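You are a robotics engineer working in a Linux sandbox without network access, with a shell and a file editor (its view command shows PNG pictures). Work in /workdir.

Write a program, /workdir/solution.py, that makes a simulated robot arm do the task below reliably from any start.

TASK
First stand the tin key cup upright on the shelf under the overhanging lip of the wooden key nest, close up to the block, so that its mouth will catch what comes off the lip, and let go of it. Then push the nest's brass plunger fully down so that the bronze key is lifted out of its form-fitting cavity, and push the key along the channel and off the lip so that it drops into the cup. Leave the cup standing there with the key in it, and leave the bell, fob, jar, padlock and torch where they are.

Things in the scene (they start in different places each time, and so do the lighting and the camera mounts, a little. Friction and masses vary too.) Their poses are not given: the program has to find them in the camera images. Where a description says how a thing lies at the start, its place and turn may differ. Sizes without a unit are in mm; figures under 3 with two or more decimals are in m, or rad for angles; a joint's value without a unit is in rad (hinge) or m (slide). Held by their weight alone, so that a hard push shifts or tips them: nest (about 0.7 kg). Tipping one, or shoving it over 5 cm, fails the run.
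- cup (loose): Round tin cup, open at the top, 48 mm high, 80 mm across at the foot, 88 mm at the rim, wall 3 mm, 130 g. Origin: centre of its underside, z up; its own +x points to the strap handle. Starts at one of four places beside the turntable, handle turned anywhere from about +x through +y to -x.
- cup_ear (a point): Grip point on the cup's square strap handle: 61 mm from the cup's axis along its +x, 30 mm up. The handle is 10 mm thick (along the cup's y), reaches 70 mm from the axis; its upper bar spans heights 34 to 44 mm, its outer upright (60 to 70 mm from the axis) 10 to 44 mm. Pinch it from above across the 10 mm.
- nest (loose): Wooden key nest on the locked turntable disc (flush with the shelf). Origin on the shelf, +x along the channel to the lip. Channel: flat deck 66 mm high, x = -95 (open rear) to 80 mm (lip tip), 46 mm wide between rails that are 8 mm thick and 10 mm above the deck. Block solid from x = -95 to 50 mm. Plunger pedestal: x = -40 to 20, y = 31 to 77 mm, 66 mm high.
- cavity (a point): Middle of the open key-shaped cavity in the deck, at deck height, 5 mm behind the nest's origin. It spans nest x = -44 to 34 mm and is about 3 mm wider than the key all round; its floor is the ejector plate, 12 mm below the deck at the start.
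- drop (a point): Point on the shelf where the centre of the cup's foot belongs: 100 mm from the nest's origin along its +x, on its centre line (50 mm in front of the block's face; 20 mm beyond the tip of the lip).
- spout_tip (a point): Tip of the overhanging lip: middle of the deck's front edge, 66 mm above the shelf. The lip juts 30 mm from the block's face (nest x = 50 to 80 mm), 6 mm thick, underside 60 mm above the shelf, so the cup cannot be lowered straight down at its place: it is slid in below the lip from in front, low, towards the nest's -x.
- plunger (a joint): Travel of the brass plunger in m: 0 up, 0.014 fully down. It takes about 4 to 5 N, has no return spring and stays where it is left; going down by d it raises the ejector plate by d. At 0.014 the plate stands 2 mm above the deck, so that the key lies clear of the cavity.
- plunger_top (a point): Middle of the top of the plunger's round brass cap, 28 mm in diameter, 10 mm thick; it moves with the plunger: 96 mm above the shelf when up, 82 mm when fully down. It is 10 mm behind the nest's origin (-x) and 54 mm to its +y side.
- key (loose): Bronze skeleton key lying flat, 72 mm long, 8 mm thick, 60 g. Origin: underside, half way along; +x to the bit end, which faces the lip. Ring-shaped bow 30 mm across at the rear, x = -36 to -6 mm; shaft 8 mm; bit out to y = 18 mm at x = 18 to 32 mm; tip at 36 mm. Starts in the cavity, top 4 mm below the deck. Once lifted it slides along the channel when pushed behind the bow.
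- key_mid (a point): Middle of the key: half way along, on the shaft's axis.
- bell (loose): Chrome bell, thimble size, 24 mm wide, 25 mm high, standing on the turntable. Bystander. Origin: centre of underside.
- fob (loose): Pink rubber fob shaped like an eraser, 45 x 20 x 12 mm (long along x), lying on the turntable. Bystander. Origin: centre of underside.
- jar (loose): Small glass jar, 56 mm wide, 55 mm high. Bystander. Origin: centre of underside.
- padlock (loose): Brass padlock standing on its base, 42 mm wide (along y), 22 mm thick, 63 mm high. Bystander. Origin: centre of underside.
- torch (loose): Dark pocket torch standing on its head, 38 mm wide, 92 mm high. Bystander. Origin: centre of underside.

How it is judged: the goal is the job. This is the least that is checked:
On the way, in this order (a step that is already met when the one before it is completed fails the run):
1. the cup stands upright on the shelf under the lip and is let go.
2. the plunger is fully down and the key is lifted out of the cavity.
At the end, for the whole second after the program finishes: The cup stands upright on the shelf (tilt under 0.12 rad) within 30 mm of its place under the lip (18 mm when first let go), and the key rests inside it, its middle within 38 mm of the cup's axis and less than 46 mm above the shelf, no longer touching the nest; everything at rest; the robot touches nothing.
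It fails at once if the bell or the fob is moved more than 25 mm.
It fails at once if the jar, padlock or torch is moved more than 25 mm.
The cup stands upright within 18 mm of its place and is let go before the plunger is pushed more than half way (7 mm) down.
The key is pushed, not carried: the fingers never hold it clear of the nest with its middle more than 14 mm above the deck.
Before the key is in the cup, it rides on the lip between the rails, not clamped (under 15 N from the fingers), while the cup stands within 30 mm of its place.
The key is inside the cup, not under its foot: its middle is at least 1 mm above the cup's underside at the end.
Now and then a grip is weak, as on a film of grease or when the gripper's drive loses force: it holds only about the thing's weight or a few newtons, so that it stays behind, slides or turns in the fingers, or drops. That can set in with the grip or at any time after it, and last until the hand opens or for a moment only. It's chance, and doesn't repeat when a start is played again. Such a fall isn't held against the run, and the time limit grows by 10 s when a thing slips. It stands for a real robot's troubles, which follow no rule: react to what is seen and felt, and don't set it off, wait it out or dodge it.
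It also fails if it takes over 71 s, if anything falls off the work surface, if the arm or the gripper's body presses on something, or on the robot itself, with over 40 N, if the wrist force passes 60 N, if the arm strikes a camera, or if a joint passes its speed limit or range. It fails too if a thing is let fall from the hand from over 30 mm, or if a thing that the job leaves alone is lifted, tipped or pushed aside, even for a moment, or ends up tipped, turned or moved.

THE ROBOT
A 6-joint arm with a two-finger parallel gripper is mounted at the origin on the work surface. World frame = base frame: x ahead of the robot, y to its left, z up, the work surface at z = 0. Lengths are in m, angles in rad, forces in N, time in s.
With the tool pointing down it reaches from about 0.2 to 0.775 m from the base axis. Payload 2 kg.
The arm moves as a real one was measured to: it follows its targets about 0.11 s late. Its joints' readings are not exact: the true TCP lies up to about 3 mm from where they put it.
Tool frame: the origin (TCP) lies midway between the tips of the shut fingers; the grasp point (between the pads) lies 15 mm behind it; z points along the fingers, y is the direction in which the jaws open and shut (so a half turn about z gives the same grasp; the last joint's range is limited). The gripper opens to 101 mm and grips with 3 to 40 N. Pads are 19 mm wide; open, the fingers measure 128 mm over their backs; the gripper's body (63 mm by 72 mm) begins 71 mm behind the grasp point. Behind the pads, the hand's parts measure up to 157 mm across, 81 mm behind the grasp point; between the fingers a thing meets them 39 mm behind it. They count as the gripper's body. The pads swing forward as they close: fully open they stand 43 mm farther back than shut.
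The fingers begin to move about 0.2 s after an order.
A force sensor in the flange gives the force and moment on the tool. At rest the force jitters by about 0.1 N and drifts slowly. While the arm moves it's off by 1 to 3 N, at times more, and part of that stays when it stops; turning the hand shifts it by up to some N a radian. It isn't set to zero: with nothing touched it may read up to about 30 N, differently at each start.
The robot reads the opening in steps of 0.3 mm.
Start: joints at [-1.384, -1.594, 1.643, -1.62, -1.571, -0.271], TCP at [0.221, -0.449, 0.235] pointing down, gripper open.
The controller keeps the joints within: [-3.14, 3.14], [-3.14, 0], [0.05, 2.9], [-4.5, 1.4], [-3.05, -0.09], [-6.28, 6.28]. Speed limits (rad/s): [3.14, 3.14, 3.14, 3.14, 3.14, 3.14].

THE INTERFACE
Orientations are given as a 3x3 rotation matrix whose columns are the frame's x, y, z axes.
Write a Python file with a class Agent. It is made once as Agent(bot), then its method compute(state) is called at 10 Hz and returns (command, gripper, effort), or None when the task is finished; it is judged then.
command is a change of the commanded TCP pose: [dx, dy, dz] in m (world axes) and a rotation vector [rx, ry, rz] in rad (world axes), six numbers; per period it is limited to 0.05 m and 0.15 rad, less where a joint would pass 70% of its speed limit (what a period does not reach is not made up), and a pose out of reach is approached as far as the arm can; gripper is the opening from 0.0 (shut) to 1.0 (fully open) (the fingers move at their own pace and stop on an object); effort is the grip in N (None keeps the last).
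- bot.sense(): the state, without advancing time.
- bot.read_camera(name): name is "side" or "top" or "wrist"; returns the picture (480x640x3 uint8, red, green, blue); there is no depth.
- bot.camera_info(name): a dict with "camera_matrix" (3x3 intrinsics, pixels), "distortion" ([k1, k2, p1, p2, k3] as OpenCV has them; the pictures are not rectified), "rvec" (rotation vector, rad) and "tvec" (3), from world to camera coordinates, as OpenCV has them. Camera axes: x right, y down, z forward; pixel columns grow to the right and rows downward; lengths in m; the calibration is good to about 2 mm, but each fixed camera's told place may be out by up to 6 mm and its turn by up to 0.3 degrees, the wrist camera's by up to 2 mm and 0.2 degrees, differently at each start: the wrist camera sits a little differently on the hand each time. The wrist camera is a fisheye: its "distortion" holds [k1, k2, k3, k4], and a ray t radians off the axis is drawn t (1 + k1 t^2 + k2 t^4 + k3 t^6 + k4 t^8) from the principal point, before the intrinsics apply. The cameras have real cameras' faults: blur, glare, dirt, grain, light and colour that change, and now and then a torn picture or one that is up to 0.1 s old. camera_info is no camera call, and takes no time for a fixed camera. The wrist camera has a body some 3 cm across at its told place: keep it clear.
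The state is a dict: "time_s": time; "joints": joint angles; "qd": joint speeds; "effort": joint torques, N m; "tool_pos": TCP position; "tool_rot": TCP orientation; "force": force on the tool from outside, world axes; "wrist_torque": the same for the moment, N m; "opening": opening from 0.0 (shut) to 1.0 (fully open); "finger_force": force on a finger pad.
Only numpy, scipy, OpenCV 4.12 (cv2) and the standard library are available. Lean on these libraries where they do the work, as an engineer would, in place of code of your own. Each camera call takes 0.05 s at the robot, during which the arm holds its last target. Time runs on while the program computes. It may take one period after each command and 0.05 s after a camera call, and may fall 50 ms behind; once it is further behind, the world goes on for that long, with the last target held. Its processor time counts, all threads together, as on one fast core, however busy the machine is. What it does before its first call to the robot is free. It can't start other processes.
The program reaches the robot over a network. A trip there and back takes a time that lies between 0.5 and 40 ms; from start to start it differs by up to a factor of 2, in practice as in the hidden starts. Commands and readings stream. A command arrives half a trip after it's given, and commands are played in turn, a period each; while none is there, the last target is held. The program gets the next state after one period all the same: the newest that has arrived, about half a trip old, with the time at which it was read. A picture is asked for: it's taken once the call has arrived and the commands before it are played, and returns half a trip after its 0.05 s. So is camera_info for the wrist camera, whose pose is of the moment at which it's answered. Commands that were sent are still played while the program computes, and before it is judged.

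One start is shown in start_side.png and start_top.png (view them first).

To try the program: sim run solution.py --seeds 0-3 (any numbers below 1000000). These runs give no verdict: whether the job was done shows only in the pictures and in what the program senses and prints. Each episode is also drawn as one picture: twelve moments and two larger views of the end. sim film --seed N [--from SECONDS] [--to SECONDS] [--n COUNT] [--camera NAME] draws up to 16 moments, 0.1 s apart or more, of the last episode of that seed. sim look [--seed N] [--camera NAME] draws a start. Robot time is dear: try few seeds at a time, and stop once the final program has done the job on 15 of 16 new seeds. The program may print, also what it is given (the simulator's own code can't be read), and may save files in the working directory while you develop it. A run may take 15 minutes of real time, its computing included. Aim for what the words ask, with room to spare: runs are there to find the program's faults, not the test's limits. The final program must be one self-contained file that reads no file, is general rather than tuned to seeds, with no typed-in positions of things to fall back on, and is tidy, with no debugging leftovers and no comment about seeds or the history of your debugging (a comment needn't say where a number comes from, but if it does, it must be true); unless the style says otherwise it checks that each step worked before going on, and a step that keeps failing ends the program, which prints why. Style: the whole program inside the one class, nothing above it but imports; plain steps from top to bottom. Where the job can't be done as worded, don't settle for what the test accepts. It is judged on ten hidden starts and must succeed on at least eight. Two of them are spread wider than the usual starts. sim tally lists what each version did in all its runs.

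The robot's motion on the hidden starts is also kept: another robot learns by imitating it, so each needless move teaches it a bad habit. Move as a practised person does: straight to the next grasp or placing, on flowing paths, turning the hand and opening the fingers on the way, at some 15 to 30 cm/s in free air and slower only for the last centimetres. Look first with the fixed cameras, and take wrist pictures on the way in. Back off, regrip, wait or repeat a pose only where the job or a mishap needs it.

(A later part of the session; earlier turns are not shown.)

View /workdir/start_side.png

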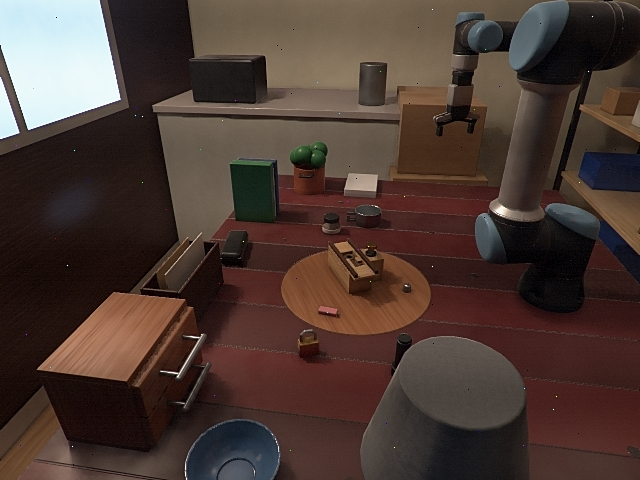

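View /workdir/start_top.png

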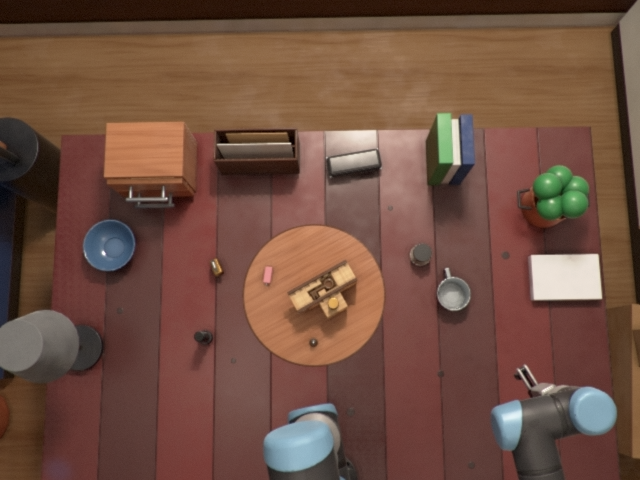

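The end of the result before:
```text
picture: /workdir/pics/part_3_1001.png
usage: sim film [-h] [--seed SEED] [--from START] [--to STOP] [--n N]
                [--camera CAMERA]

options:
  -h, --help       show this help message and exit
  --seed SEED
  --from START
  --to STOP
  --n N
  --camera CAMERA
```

```bash
cd /workdir && cat > ends.py <<'E'
import sys,glob,cv2,numpy as np,os
T=[]
for s in sys.argv[1:]:
    f=max(glob.glob(f'pics/film_*_{s}.png'),key=os.path.getmtime); im=cv2.imread(f)
    c=cv2.resize(im[675+165:675+265,265:400],None,fx=3.5,fy=3.5,interpolation=cv2.INTER_CUBIC); cv2.putText(c,s,(5,20),0,.7,(0,255,0),2); T.append(c)
while len(T)%4: T.append(T[0]*0)
cv2.imwrite('m1.png',np.vstack([np.hstack(T[i:i+4]) for i in range(0,len(T),4)]))
E
python3 ends.py 1000 1001 1002 1003
```

View /workdir/m1.png

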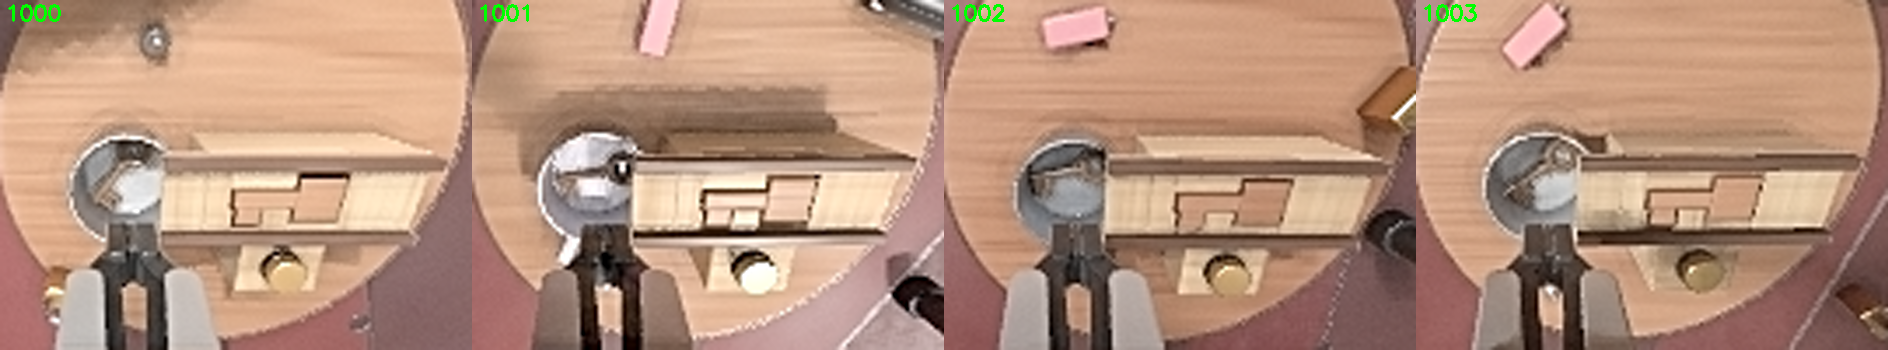

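```bash
cd /workdir && sim film --seed 1003 --from 5.9 --to 9.0 --n 16 --camera wrist && python3 -c "
import cv2,numpy as np,glob,os
im=cv2.imread(max(glob.glob('pics/part_*_1003.png'),key=os.path.getmtime)); print(im.shape)
h,w=im.shape[0]//4,im.shape[1]//4
T=[cv2.resize(np.vstack([im[r*h:r*h+12,c*w:c*w+80],im[r*h+60:r*h+140,c*w+110:c*w+190]]),None,fx=3,fy=3,interpolation=cv2.INTER_CUBIC) for r in range(4) for c in range(4)]
cv2.imwrite('m1.png',np.vstack([np.hstack(T[:8]),np.hstack(T[8:])]))"
```

View /workdir/m1.png

```text
picture: /workdir/pics/part_4_1003.png
(900, 1200, 3)
```

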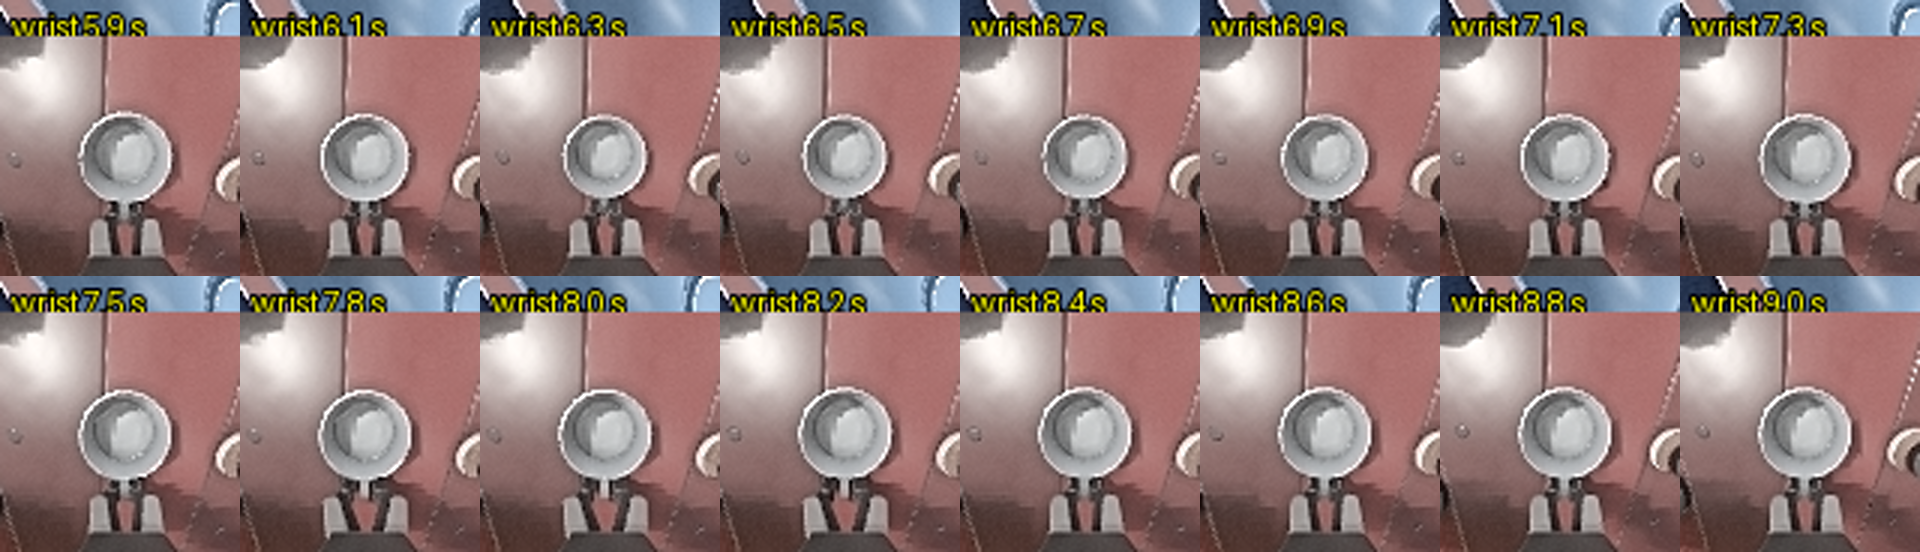

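```bash
cd /workdir && sim run solution.py --seeds 1004-1009 | grep -v drawn; sim tally | tail -1; python3 ends.py 1004 1005 1006 1007 1008 1009
```

View /workdir/m1.png

```text
seed 1004: ran (17.34 s, 0.17 s of it while the program computed)
  peaks (forces smoothed over 0.04 s; joint_speed as a share of its limit): {'wrist_N': 23.91, 'joint_speed': 0.31}
  printed:
    Done: the key is in the cup.
seed 1005: ran (18.72 s, 0.17 s of it while the program computed)
  peaks (forces smoothed over 0.04 s; joint_speed as a share of its limit): {'wrist_N': 21.42, 'joint_speed': 0.45}
  printed:
    Done: the key is in the cup.
seed 1006: ran (20.23 s, 0.16 s of it while the program computed)
  peaks (forces smoothed over 0.04 s; joint_speed as a share of its limit): {'wrist_N': 21.28, 'joint_speed': 0.45}
  printed:
    Done: the key is in the cup.
seed 1007: ran (22.82 s, 0.57 s of it while the program computed)
  peaks (forces smoothed over 0.04 s; joint_speed as a share of its limit): {'wrist_N': 21.65, 'joint_speed': 0.45}
  printed:
    6.2 s: the cup did not come up with the hand
    Done: the key is in the cup.
seed 1008: ran (22.34 s, 0.17 s of it while the program computed)
  peaks (forces smoothed over 0.04 s; joint_speed as a share of its limit): {'wrist_N': 21.77, 'joint_speed': 0.45}
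  printed:
    Done: the key is in the cup.
seed 1009: ran (17.34 s, 0.17 s of it while the program computed)
  peaks (forces smoothed over 0.04 s; joint_speed as a share of its limit): {'wrist_N': 25.57, 'joint_speed': 0.33}
  printed:
    Done: the key is in the cup.
6 run
version 20, solution.py as it stands: 10 runs, on seeds 1000-1009; peak wrist force 26 N, highest fall 14 mm, largest shift of a thing to be left alone 0 mm
```

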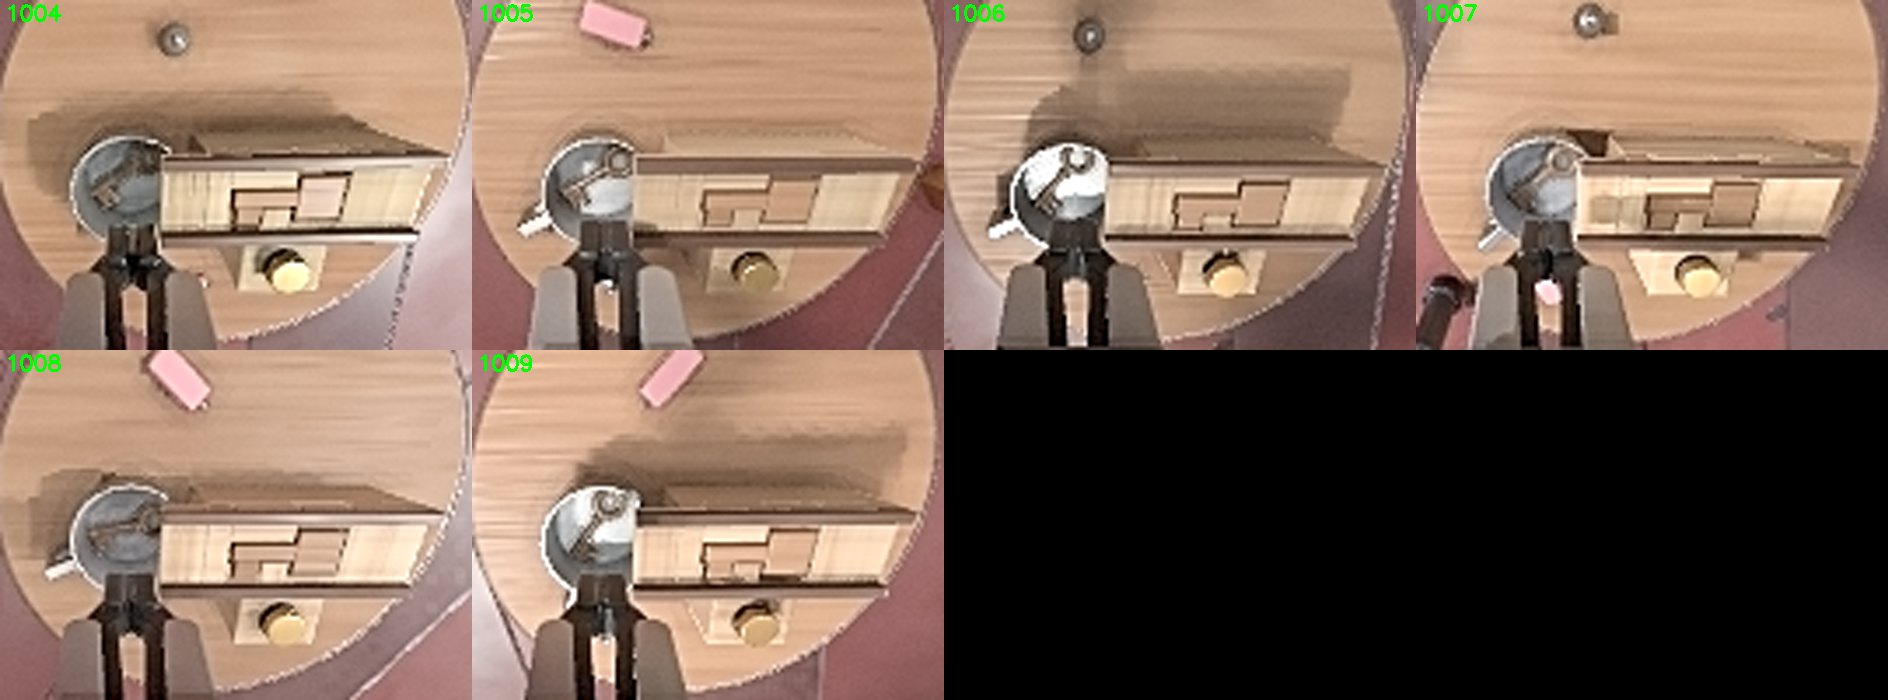

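```bash
cd /workdir && sim film --seed 1007 --from 4.3 --to 7.3 --n 16 --camera wrist && python3 -c "
import cv2,numpy as np,glob,os
im=cv2.imread(max(glob.glob('pics/part_*_1007.png'),key=os.path.getmtime))
h,w=im.shape[0]//4,im.shape[1]//4
T=[cv2.resize(np.vstack([im[r*h:r*h+12,c*w:c*w+80],im[r*h+60:r*h+140,c*w+110:c*w+190]]),None,fx=3,fy=3,interpolation=cv2.INTER_CUBIC) for r in range(4) for c in range(4)]
cv2.imwrite('m1.png',np.vstack([np.hstack(T[:8]),np.hstack(T[8:])]))"; sim film --seed 1008 --from 0 --to 18 --n 16 --camera top; cp $(ls -t pics/part_*_1008.png | head -1) m2.png
```

View /workdir/m1.png

View /workdir/m2.png

```text
picture: /workdir/pics/part_5_1007.png
picture: /workdir/pics/part_6_1008.png
```

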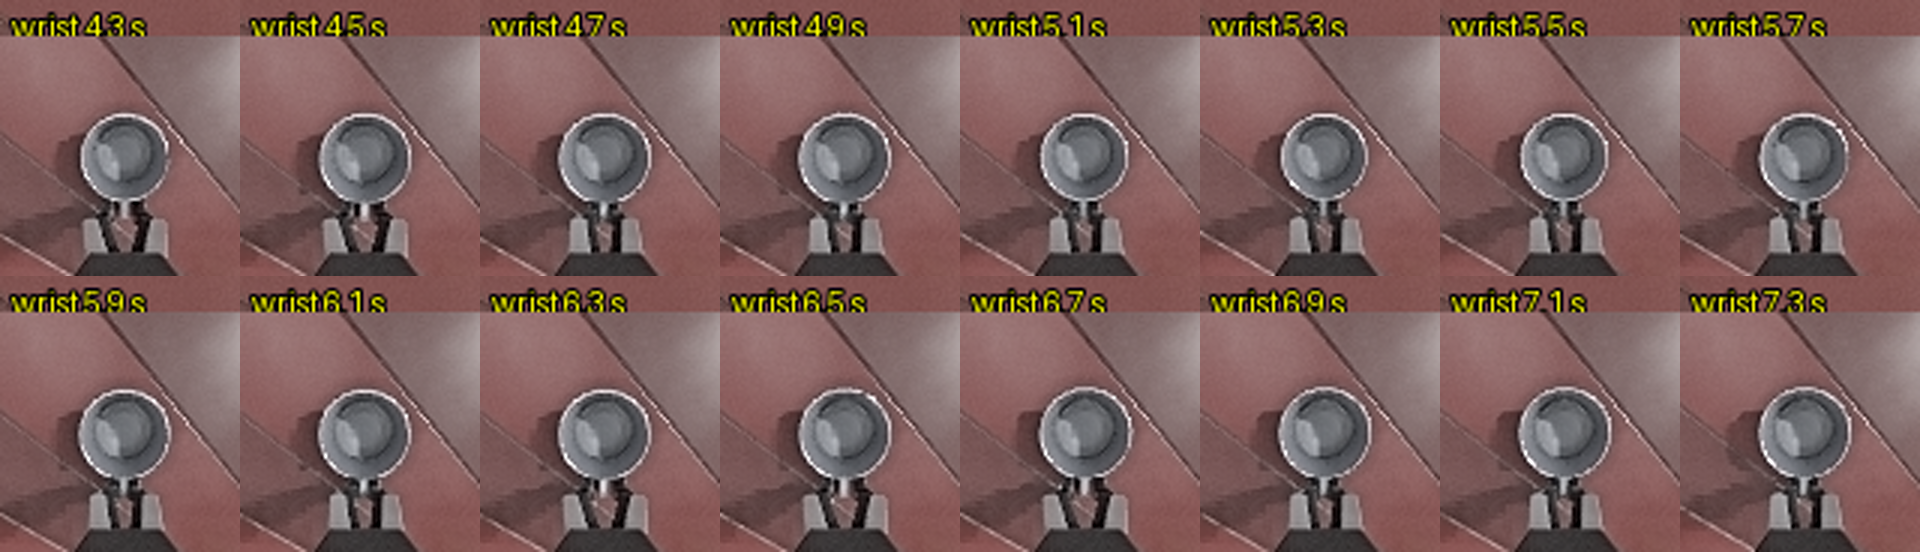

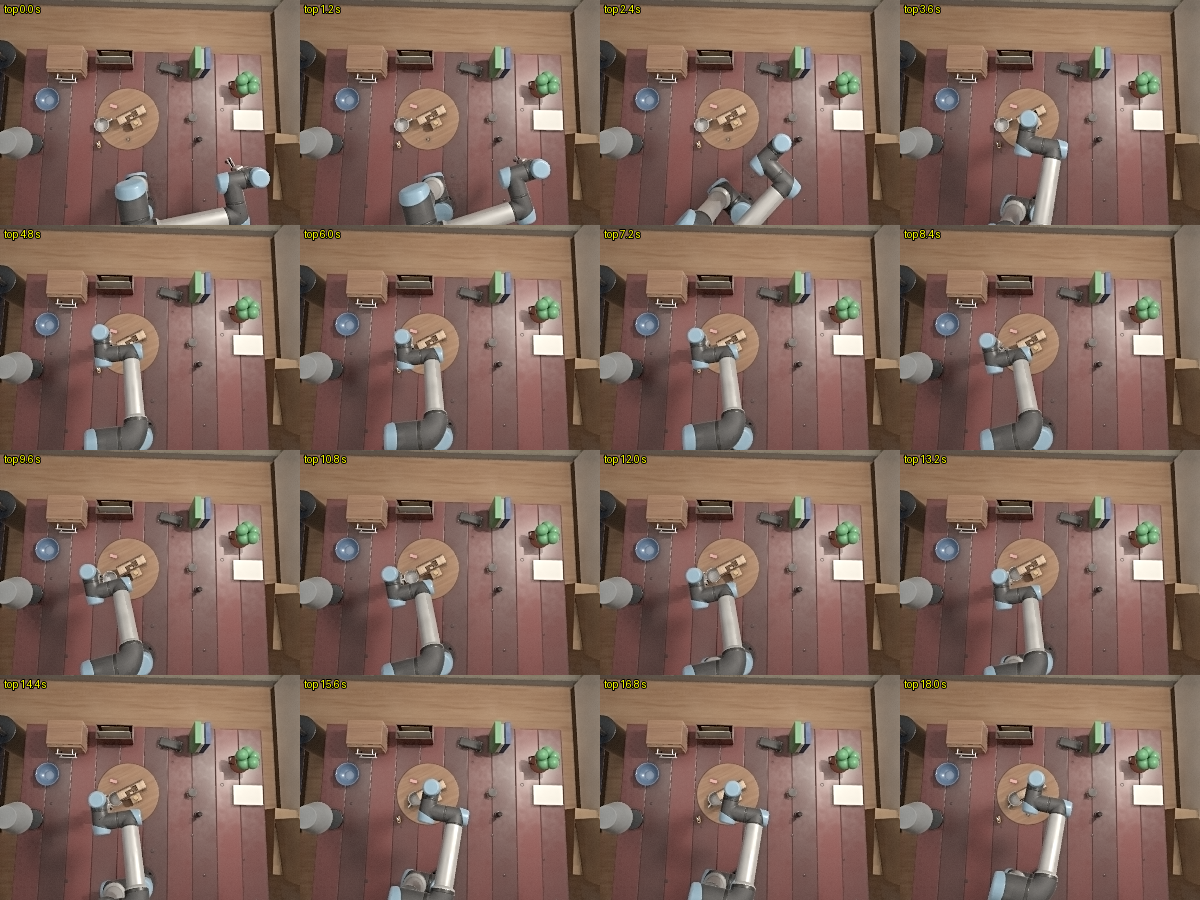

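```bash
cd /workdir && sim run solution.py --seeds 1010-1015 | grep -v drawn; sim tally | tail -1; python3 ends.py 1010 1011 1012 1013 1014 1015
```

View /workdir/m1.png

```text
seed 1010: ran (16.7 s, 0.32 s of it while the program computed)
  peaks (forces smoothed over 0.04 s; joint_speed as a share of its limit): {'wrist_N': 23.58, 'joint_speed': 0.35}
  printed:
    Done: the key is in the cup.
seed 1011: ran (18.12 s, 0.19 s of it while the program computed)
  peaks (forces smoothed over 0.04 s; joint_speed as a share of its limit): {'wrist_N': 27.23, 'joint_speed': 0.33}
  printed:
    Done: the key is in the cup.
seed 1012: ran (23.23 s, 0.17 s of it while the program computed)
  peaks (forces smoothed over 0.04 s; joint_speed as a share of its limit): {'wrist_N': 36.55, 'joint_speed': 0.47}
  printed:
    10.2 s: the grip gave way, or the cup met something, on the way to the lip
    Done: the key is in the cup.
seed 1013: ran (17.95 s, 0.17 s of it while the program computed)
  peaks (forces smoothed over 0.04 s; joint_speed as a share of its limit): {'wrist_N': 22.28, 'joint_speed': 0.33}
  printed:
    Done: the key is in the cup.
seed 1014: ran (17.15 s, 0.17 s of it while the program computed)
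  peaks (forces smoothed over 0.04 s; joint_speed as a share of its limit): {'wrist_N': 23.32, 'joint_speed': 0.32}
  printed:
    Done: the key is in the cup.
seed 1015: ran (18.14 s, 0.17 s of it while the program computed)
  peaks (forces smoothed over 0.04 s; joint_speed as a share of its limit): {'wrist_N': 21.91, 'joint_speed': 0.37}
  printed:
    Done: the key is in the cup.
6 run
version 20, solution.py as it stands: 16 runs, on seeds 1000-1015; peak wrist force 36 N, highest fall 15 mm, largest shift of a thing to be left alone 0 mm
```

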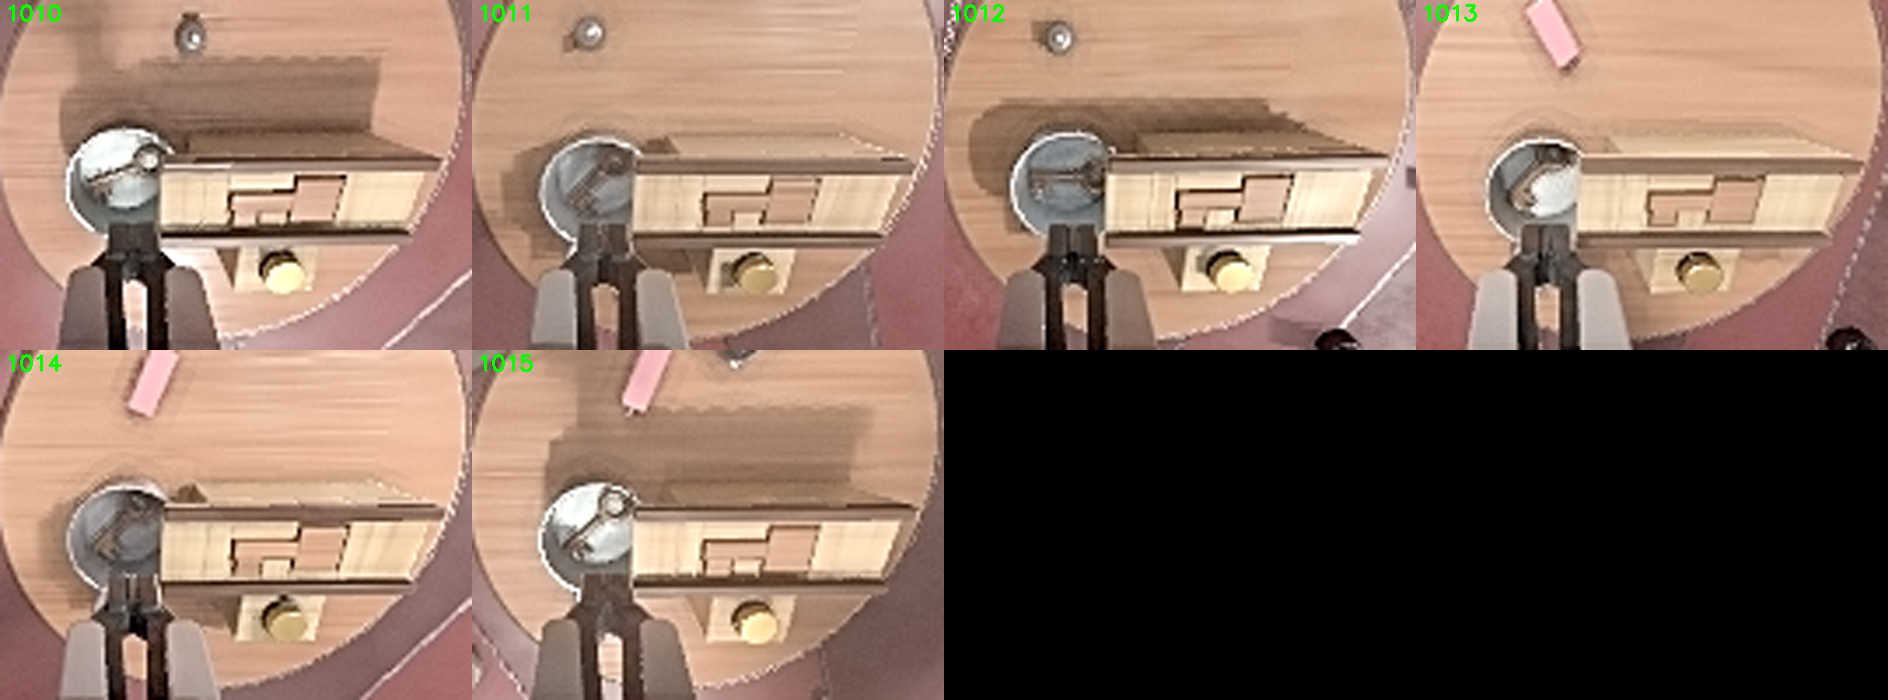

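```bash
cd /workdir && sim film --seed 1012 --from 6.2 --to 12.2 --n 16 --camera wrist && python3 -c "
import cv2,numpy as np,glob,os
im=cv2.imread(max(glob.glob('pics/part_*_1012.png'),key=os.path.getmtime))
h,w=im.shape[0]//4,im.shape[1]//4
T=[cv2.resize(np.vstack([im[r*h:r*h+12,c*w:c*w+130],im[r*h+45:r*h+150,c*w+85:c*w+215]]),None,fx=3,fy=3,interpolation=cv2.INTER_CUBIC) for r in range(4) for c in range(4)]
cv2.imwrite('m1.png',np.vstack([np.hstack(T[i:i+4]) for i in range(0,16,4)]))"
```

View /workdir/m1.png

```text
picture: /workdir/pics/part_7_1012.png
```

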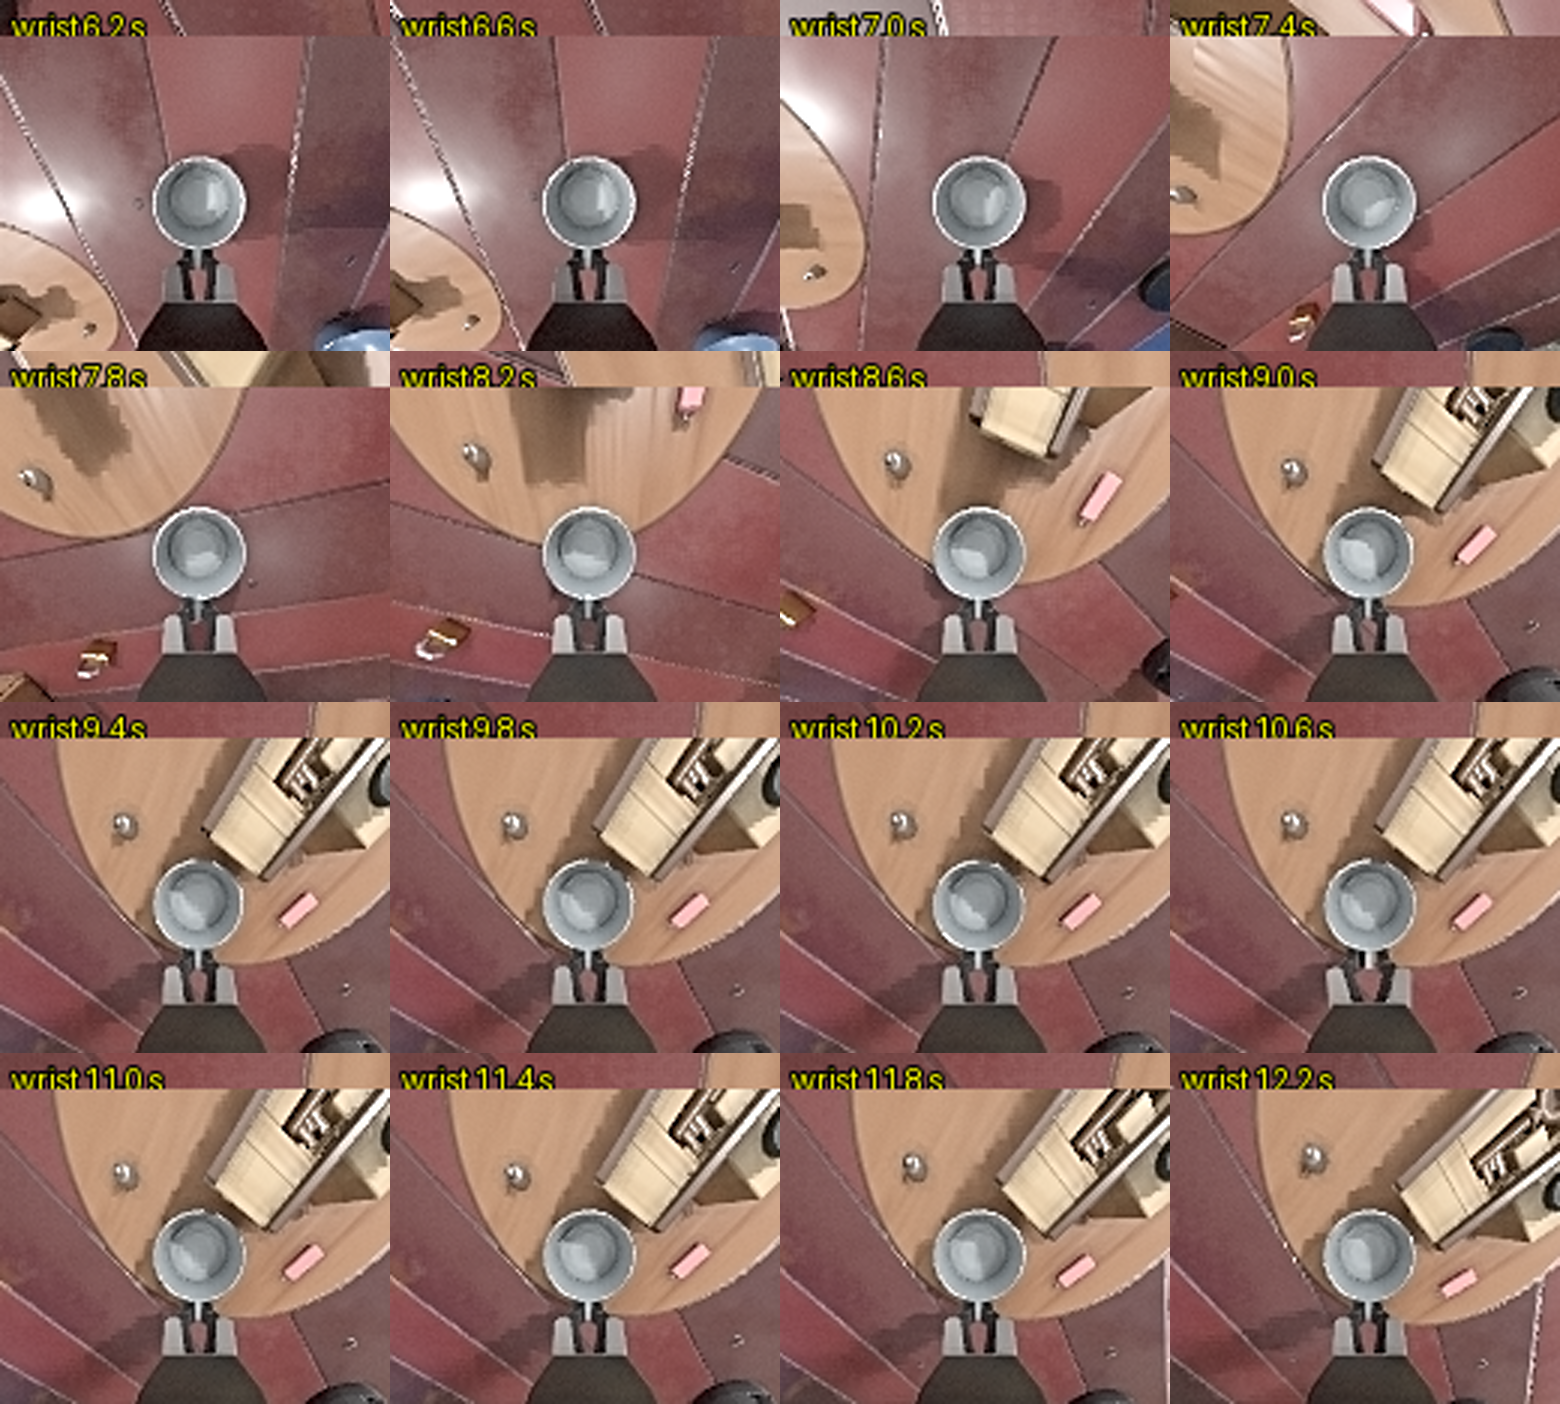

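```bash
cd /workdir && grep -nE '^[^ ]' solution.py; grep -niE 'seed|debug|open\(|pickle|imwrite|todo' solution.py; wc -l solution.py; sed -n 92,222p solution.py; sim tally | tail -1
```

```text
1:import cv2
2:import numpy as np
3:from scipy.interpolate import BSpline
4:from scipy.ndimage import gaussian_filter1d
5:from scipy.optimize import least_squares
6:from scipy.sparse import coo_matrix
7:from scipy.sparse.csgraph import dijkstra
10:class Agent:
736 solution.py
        self.across = self.nearest(self.nest[2] - np.pi / 2, self.pose[3])

    def place_cup(self, again):
        """Takes the cup by its handle, stands it under the lip and goes on to the plunger."""
        trouble = None
        if not (self.cup_in_doubt and self.handle_between_fingers()):
            if self.cup_in_doubt:
                yield from self.find_cup_again()
            trouble = yield from self.reach_for_handle(again)
        self.cup_in_doubt = True
        if trouble is None:
            trouble = (yield from self.pinch_handle()) or (yield from self.carry_cup())
            if trouble:  # the jolt of a sudden stop must not be taken for the shelf
                yield from self.wait(0.3, until=lambda: np.abs(self.state["qd"]).max() < 0.03)
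            yield from self.set_cup_down()
        return trouble or (yield from self.leave_cup())

    def handle_between_fingers(self):
        """Whether the cup, just let go, stands so that it can be pinched again at once."""
        if self.opening == 0 or self.pose[2] > self.GRIP_Z + self.CARRY_LIFT + 0.002:
            return False
        rim = self.rim_in_hand(self.look("wrist"))
        if rim is None or np.any(abs(rim[1] - (self.EAR, 0)) > (0.008, 0.004)):
            return False
        self.cup[:2] = self.to_world(self.pose[[0, 1, 3]], rim[1])
        return True

    def find_cup_again(self):
        """Looks around the hand or else, with the arm out of the way, over the whole shelf."""
        near = ("wrist", (*self.cup[:2], 0), 0.25)
        everywhere = ("top", self.SHELF_MIDDLE, self.SHELF_SPAN)
        for way, (name, centre, span) in (([self.at_height(self.CLEAR_Z)], near),
                                          ([self.at_height(self.home[2]), self.home], everywhere)):
            yield from self.move(way, self.FAST)
            yield from self.wait(0.2)
            for _ in range(2):
                cup, score = self.find_cup(self.look(name), centre, span)
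                if score > 0.52:
                    self.cup = cup
                    return
        raise RuntimeError("the cup is not to be seen standing anywhere")

    def reach_for_handle(self, again):
        """Comes down around the handle, aiming with a wrist picture on the way."""
        self.opening = self.AJAR
        yaw = self.nearest(self.cup[2] + np.pi, (self.pose[3] + self.across - np.pi / 2) / 2)
        ear = self.to_world(self.cup, (self.EAR, 0))
        above = [*ear, min(self.pose[2], self.CLEAR_Z + 0.025), yaw]
        yield from self.move([above, [*ear, 0.078, yaw]], self.FAST, end=self.SLOW)
        for _ in range(2):
            cup, score = self.locate(self.look("wrist"), self.cup_drawing, self.TIN, self.cup,
                                     0.022, 0.001, np.arange(-10, 11, 2))
            if score > 0.4:
                if not again:  # the top camera's error is much the same for all that it saw
                    self.nest[:2] += cup[:2] - self.cup[:2]
                self.cup = cup
                break
        yaw = self.nearest(self.cup[2] + np.pi, yaw)
        ear = self.to_world(self.cup, (self.EAR, 0))
        limit = 0.1 if score > 0.4 else 0.02  # without a good picture it goes by touch
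        if (yield from self.move([[*ear, 0.058, yaw], [*ear, self.GRIP_Z, yaw]], limit,
                                 stop=self.bump(8))):
            return None
        return "the fingers met something on the way down to the handle"

    def pinch_handle(self):
        """Shuts the fingers, and meanwhile plans the route and notes how the cup sits."""
        ear = self.cup[:2] - self.EAR * self.heading(self.pose[3])
        yield from self.move([[*ear, self.GRIP_Z, self.pose[3]]], self.SLOW)
        self.opening = 0.0
        yield from self.wait(0.2)
        self.free_force = self.state["force"][2]  # the fingers have not begun to move yet
        self.route = self.plan_route()
        rim = self.rim_in_hand(self.look("wrist"))
        self.rest_sag = rim[0] if rim else np.inf
        self.held = np.array([self.EAR, 0])
        yield from self.wait(0.6, until=self.on_handle)
        yield from self.wait(0.2, until=self.firm)
        return None if self.on_handle() and self.firm() else "the grip on the handle is not firm"

    def carry_cup(self):
        """Carries the cup along the route, watching the grip, and slides it under the lip."""
        bumped, snug = self.bump(12), 0.0

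        def mishap():
            room_below = self.gaps(self.to_local(self.nest, [self.cup_at_hand()])).min() > 0
            sliding = not self.firm() or self.state["opening"] < snug - 0.01
            return bumped() or self.leaning() or not self.on_handle() or (room_below and sliding)

        lifted = self.at_height(self.GRIP_Z + min(self.CARRY_LIFT, self.route[0, 2]))
        if (not (yield from self.move([lifted], 0.12, stop=mishap))
                or self.has_slipped(self.look("wrist"))):
            return "the cup did not come up with the hand"
        snug = self.state["opening"]

        split = np.argmax(self.to_go(self.route[:, :2]) < 0.035)
        path = self.hand_path(self.route[:split + 1])
        limit = np.interp(self.to_go(path[:, :3]), (0.005, 0.07), (self.SLOW, self.FAST))
        if not (yield from self.follow(path, limit, 0.04, mishap)):
            return "the grip gave way, or the cup met something, on the way to the lip"

        view = self.look("wrist")
        if self.has_slipped(view):
            return "the cup has slipped in the fingers"
        self.refine_nest(view)
        if not (yield from self.follow(self.hand_path(self.route[split:]), self.SLOW, stop=mishap)):
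            return "the grip gave way, or the cup met something, under the lip"
        return None

    def set_cup_down(self):
        """Lowers the cup where the hand is and lets go of it, unless it is lost already."""
        self.cup = np.r_[self.cup_at_hand(), self.pose[3] + np.pi]
        if self.on_handle() and not self.leaning():
            path = np.linspace(self.pose, self.at_height(self.GRIP_Z), 30)
            limit = np.interp(path[:, 2] - self.GRIP_Z, (0.022, 0.05), (0.02, 0.1))
            yield from self.follow(path, limit, stop=lambda: self.leaning() or not self.on_handle())
        if self.state["opening"] > 0.05:
            self.opening = self.AJAR
            yield from self.wait(1.0, until=lambda: self.state["opening"] > 0.125)

    def leave_cup(self):
        """Rises, crosses to the plunger, and looks from there whether the cup stands right."""
        def shut_when_clear():  # called every period, and never stops the move
            if self.state["tool_pos"][2] > self.RIM_Z + 0.005:
                self.opening = 0.0

        top, cap = self.CLEAR_Z + 0.012, self.to_world(self.nest, self.PLUNGER)
        yield from self.move([self.at_height(top), [*cap, top, self.across],
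                              [*cap, self.CAP_UP + 0.012, self.across]],
                             self.FAST, stop=shut_when_clear)
        yield from self.wait(0.1)
version 20, solution.py as it stands: 16 runs, on seeds 1000-1015; peak wrist force 36 N, highest fall 15 mm, largest shift of a thing to be left alone 0 mm
```

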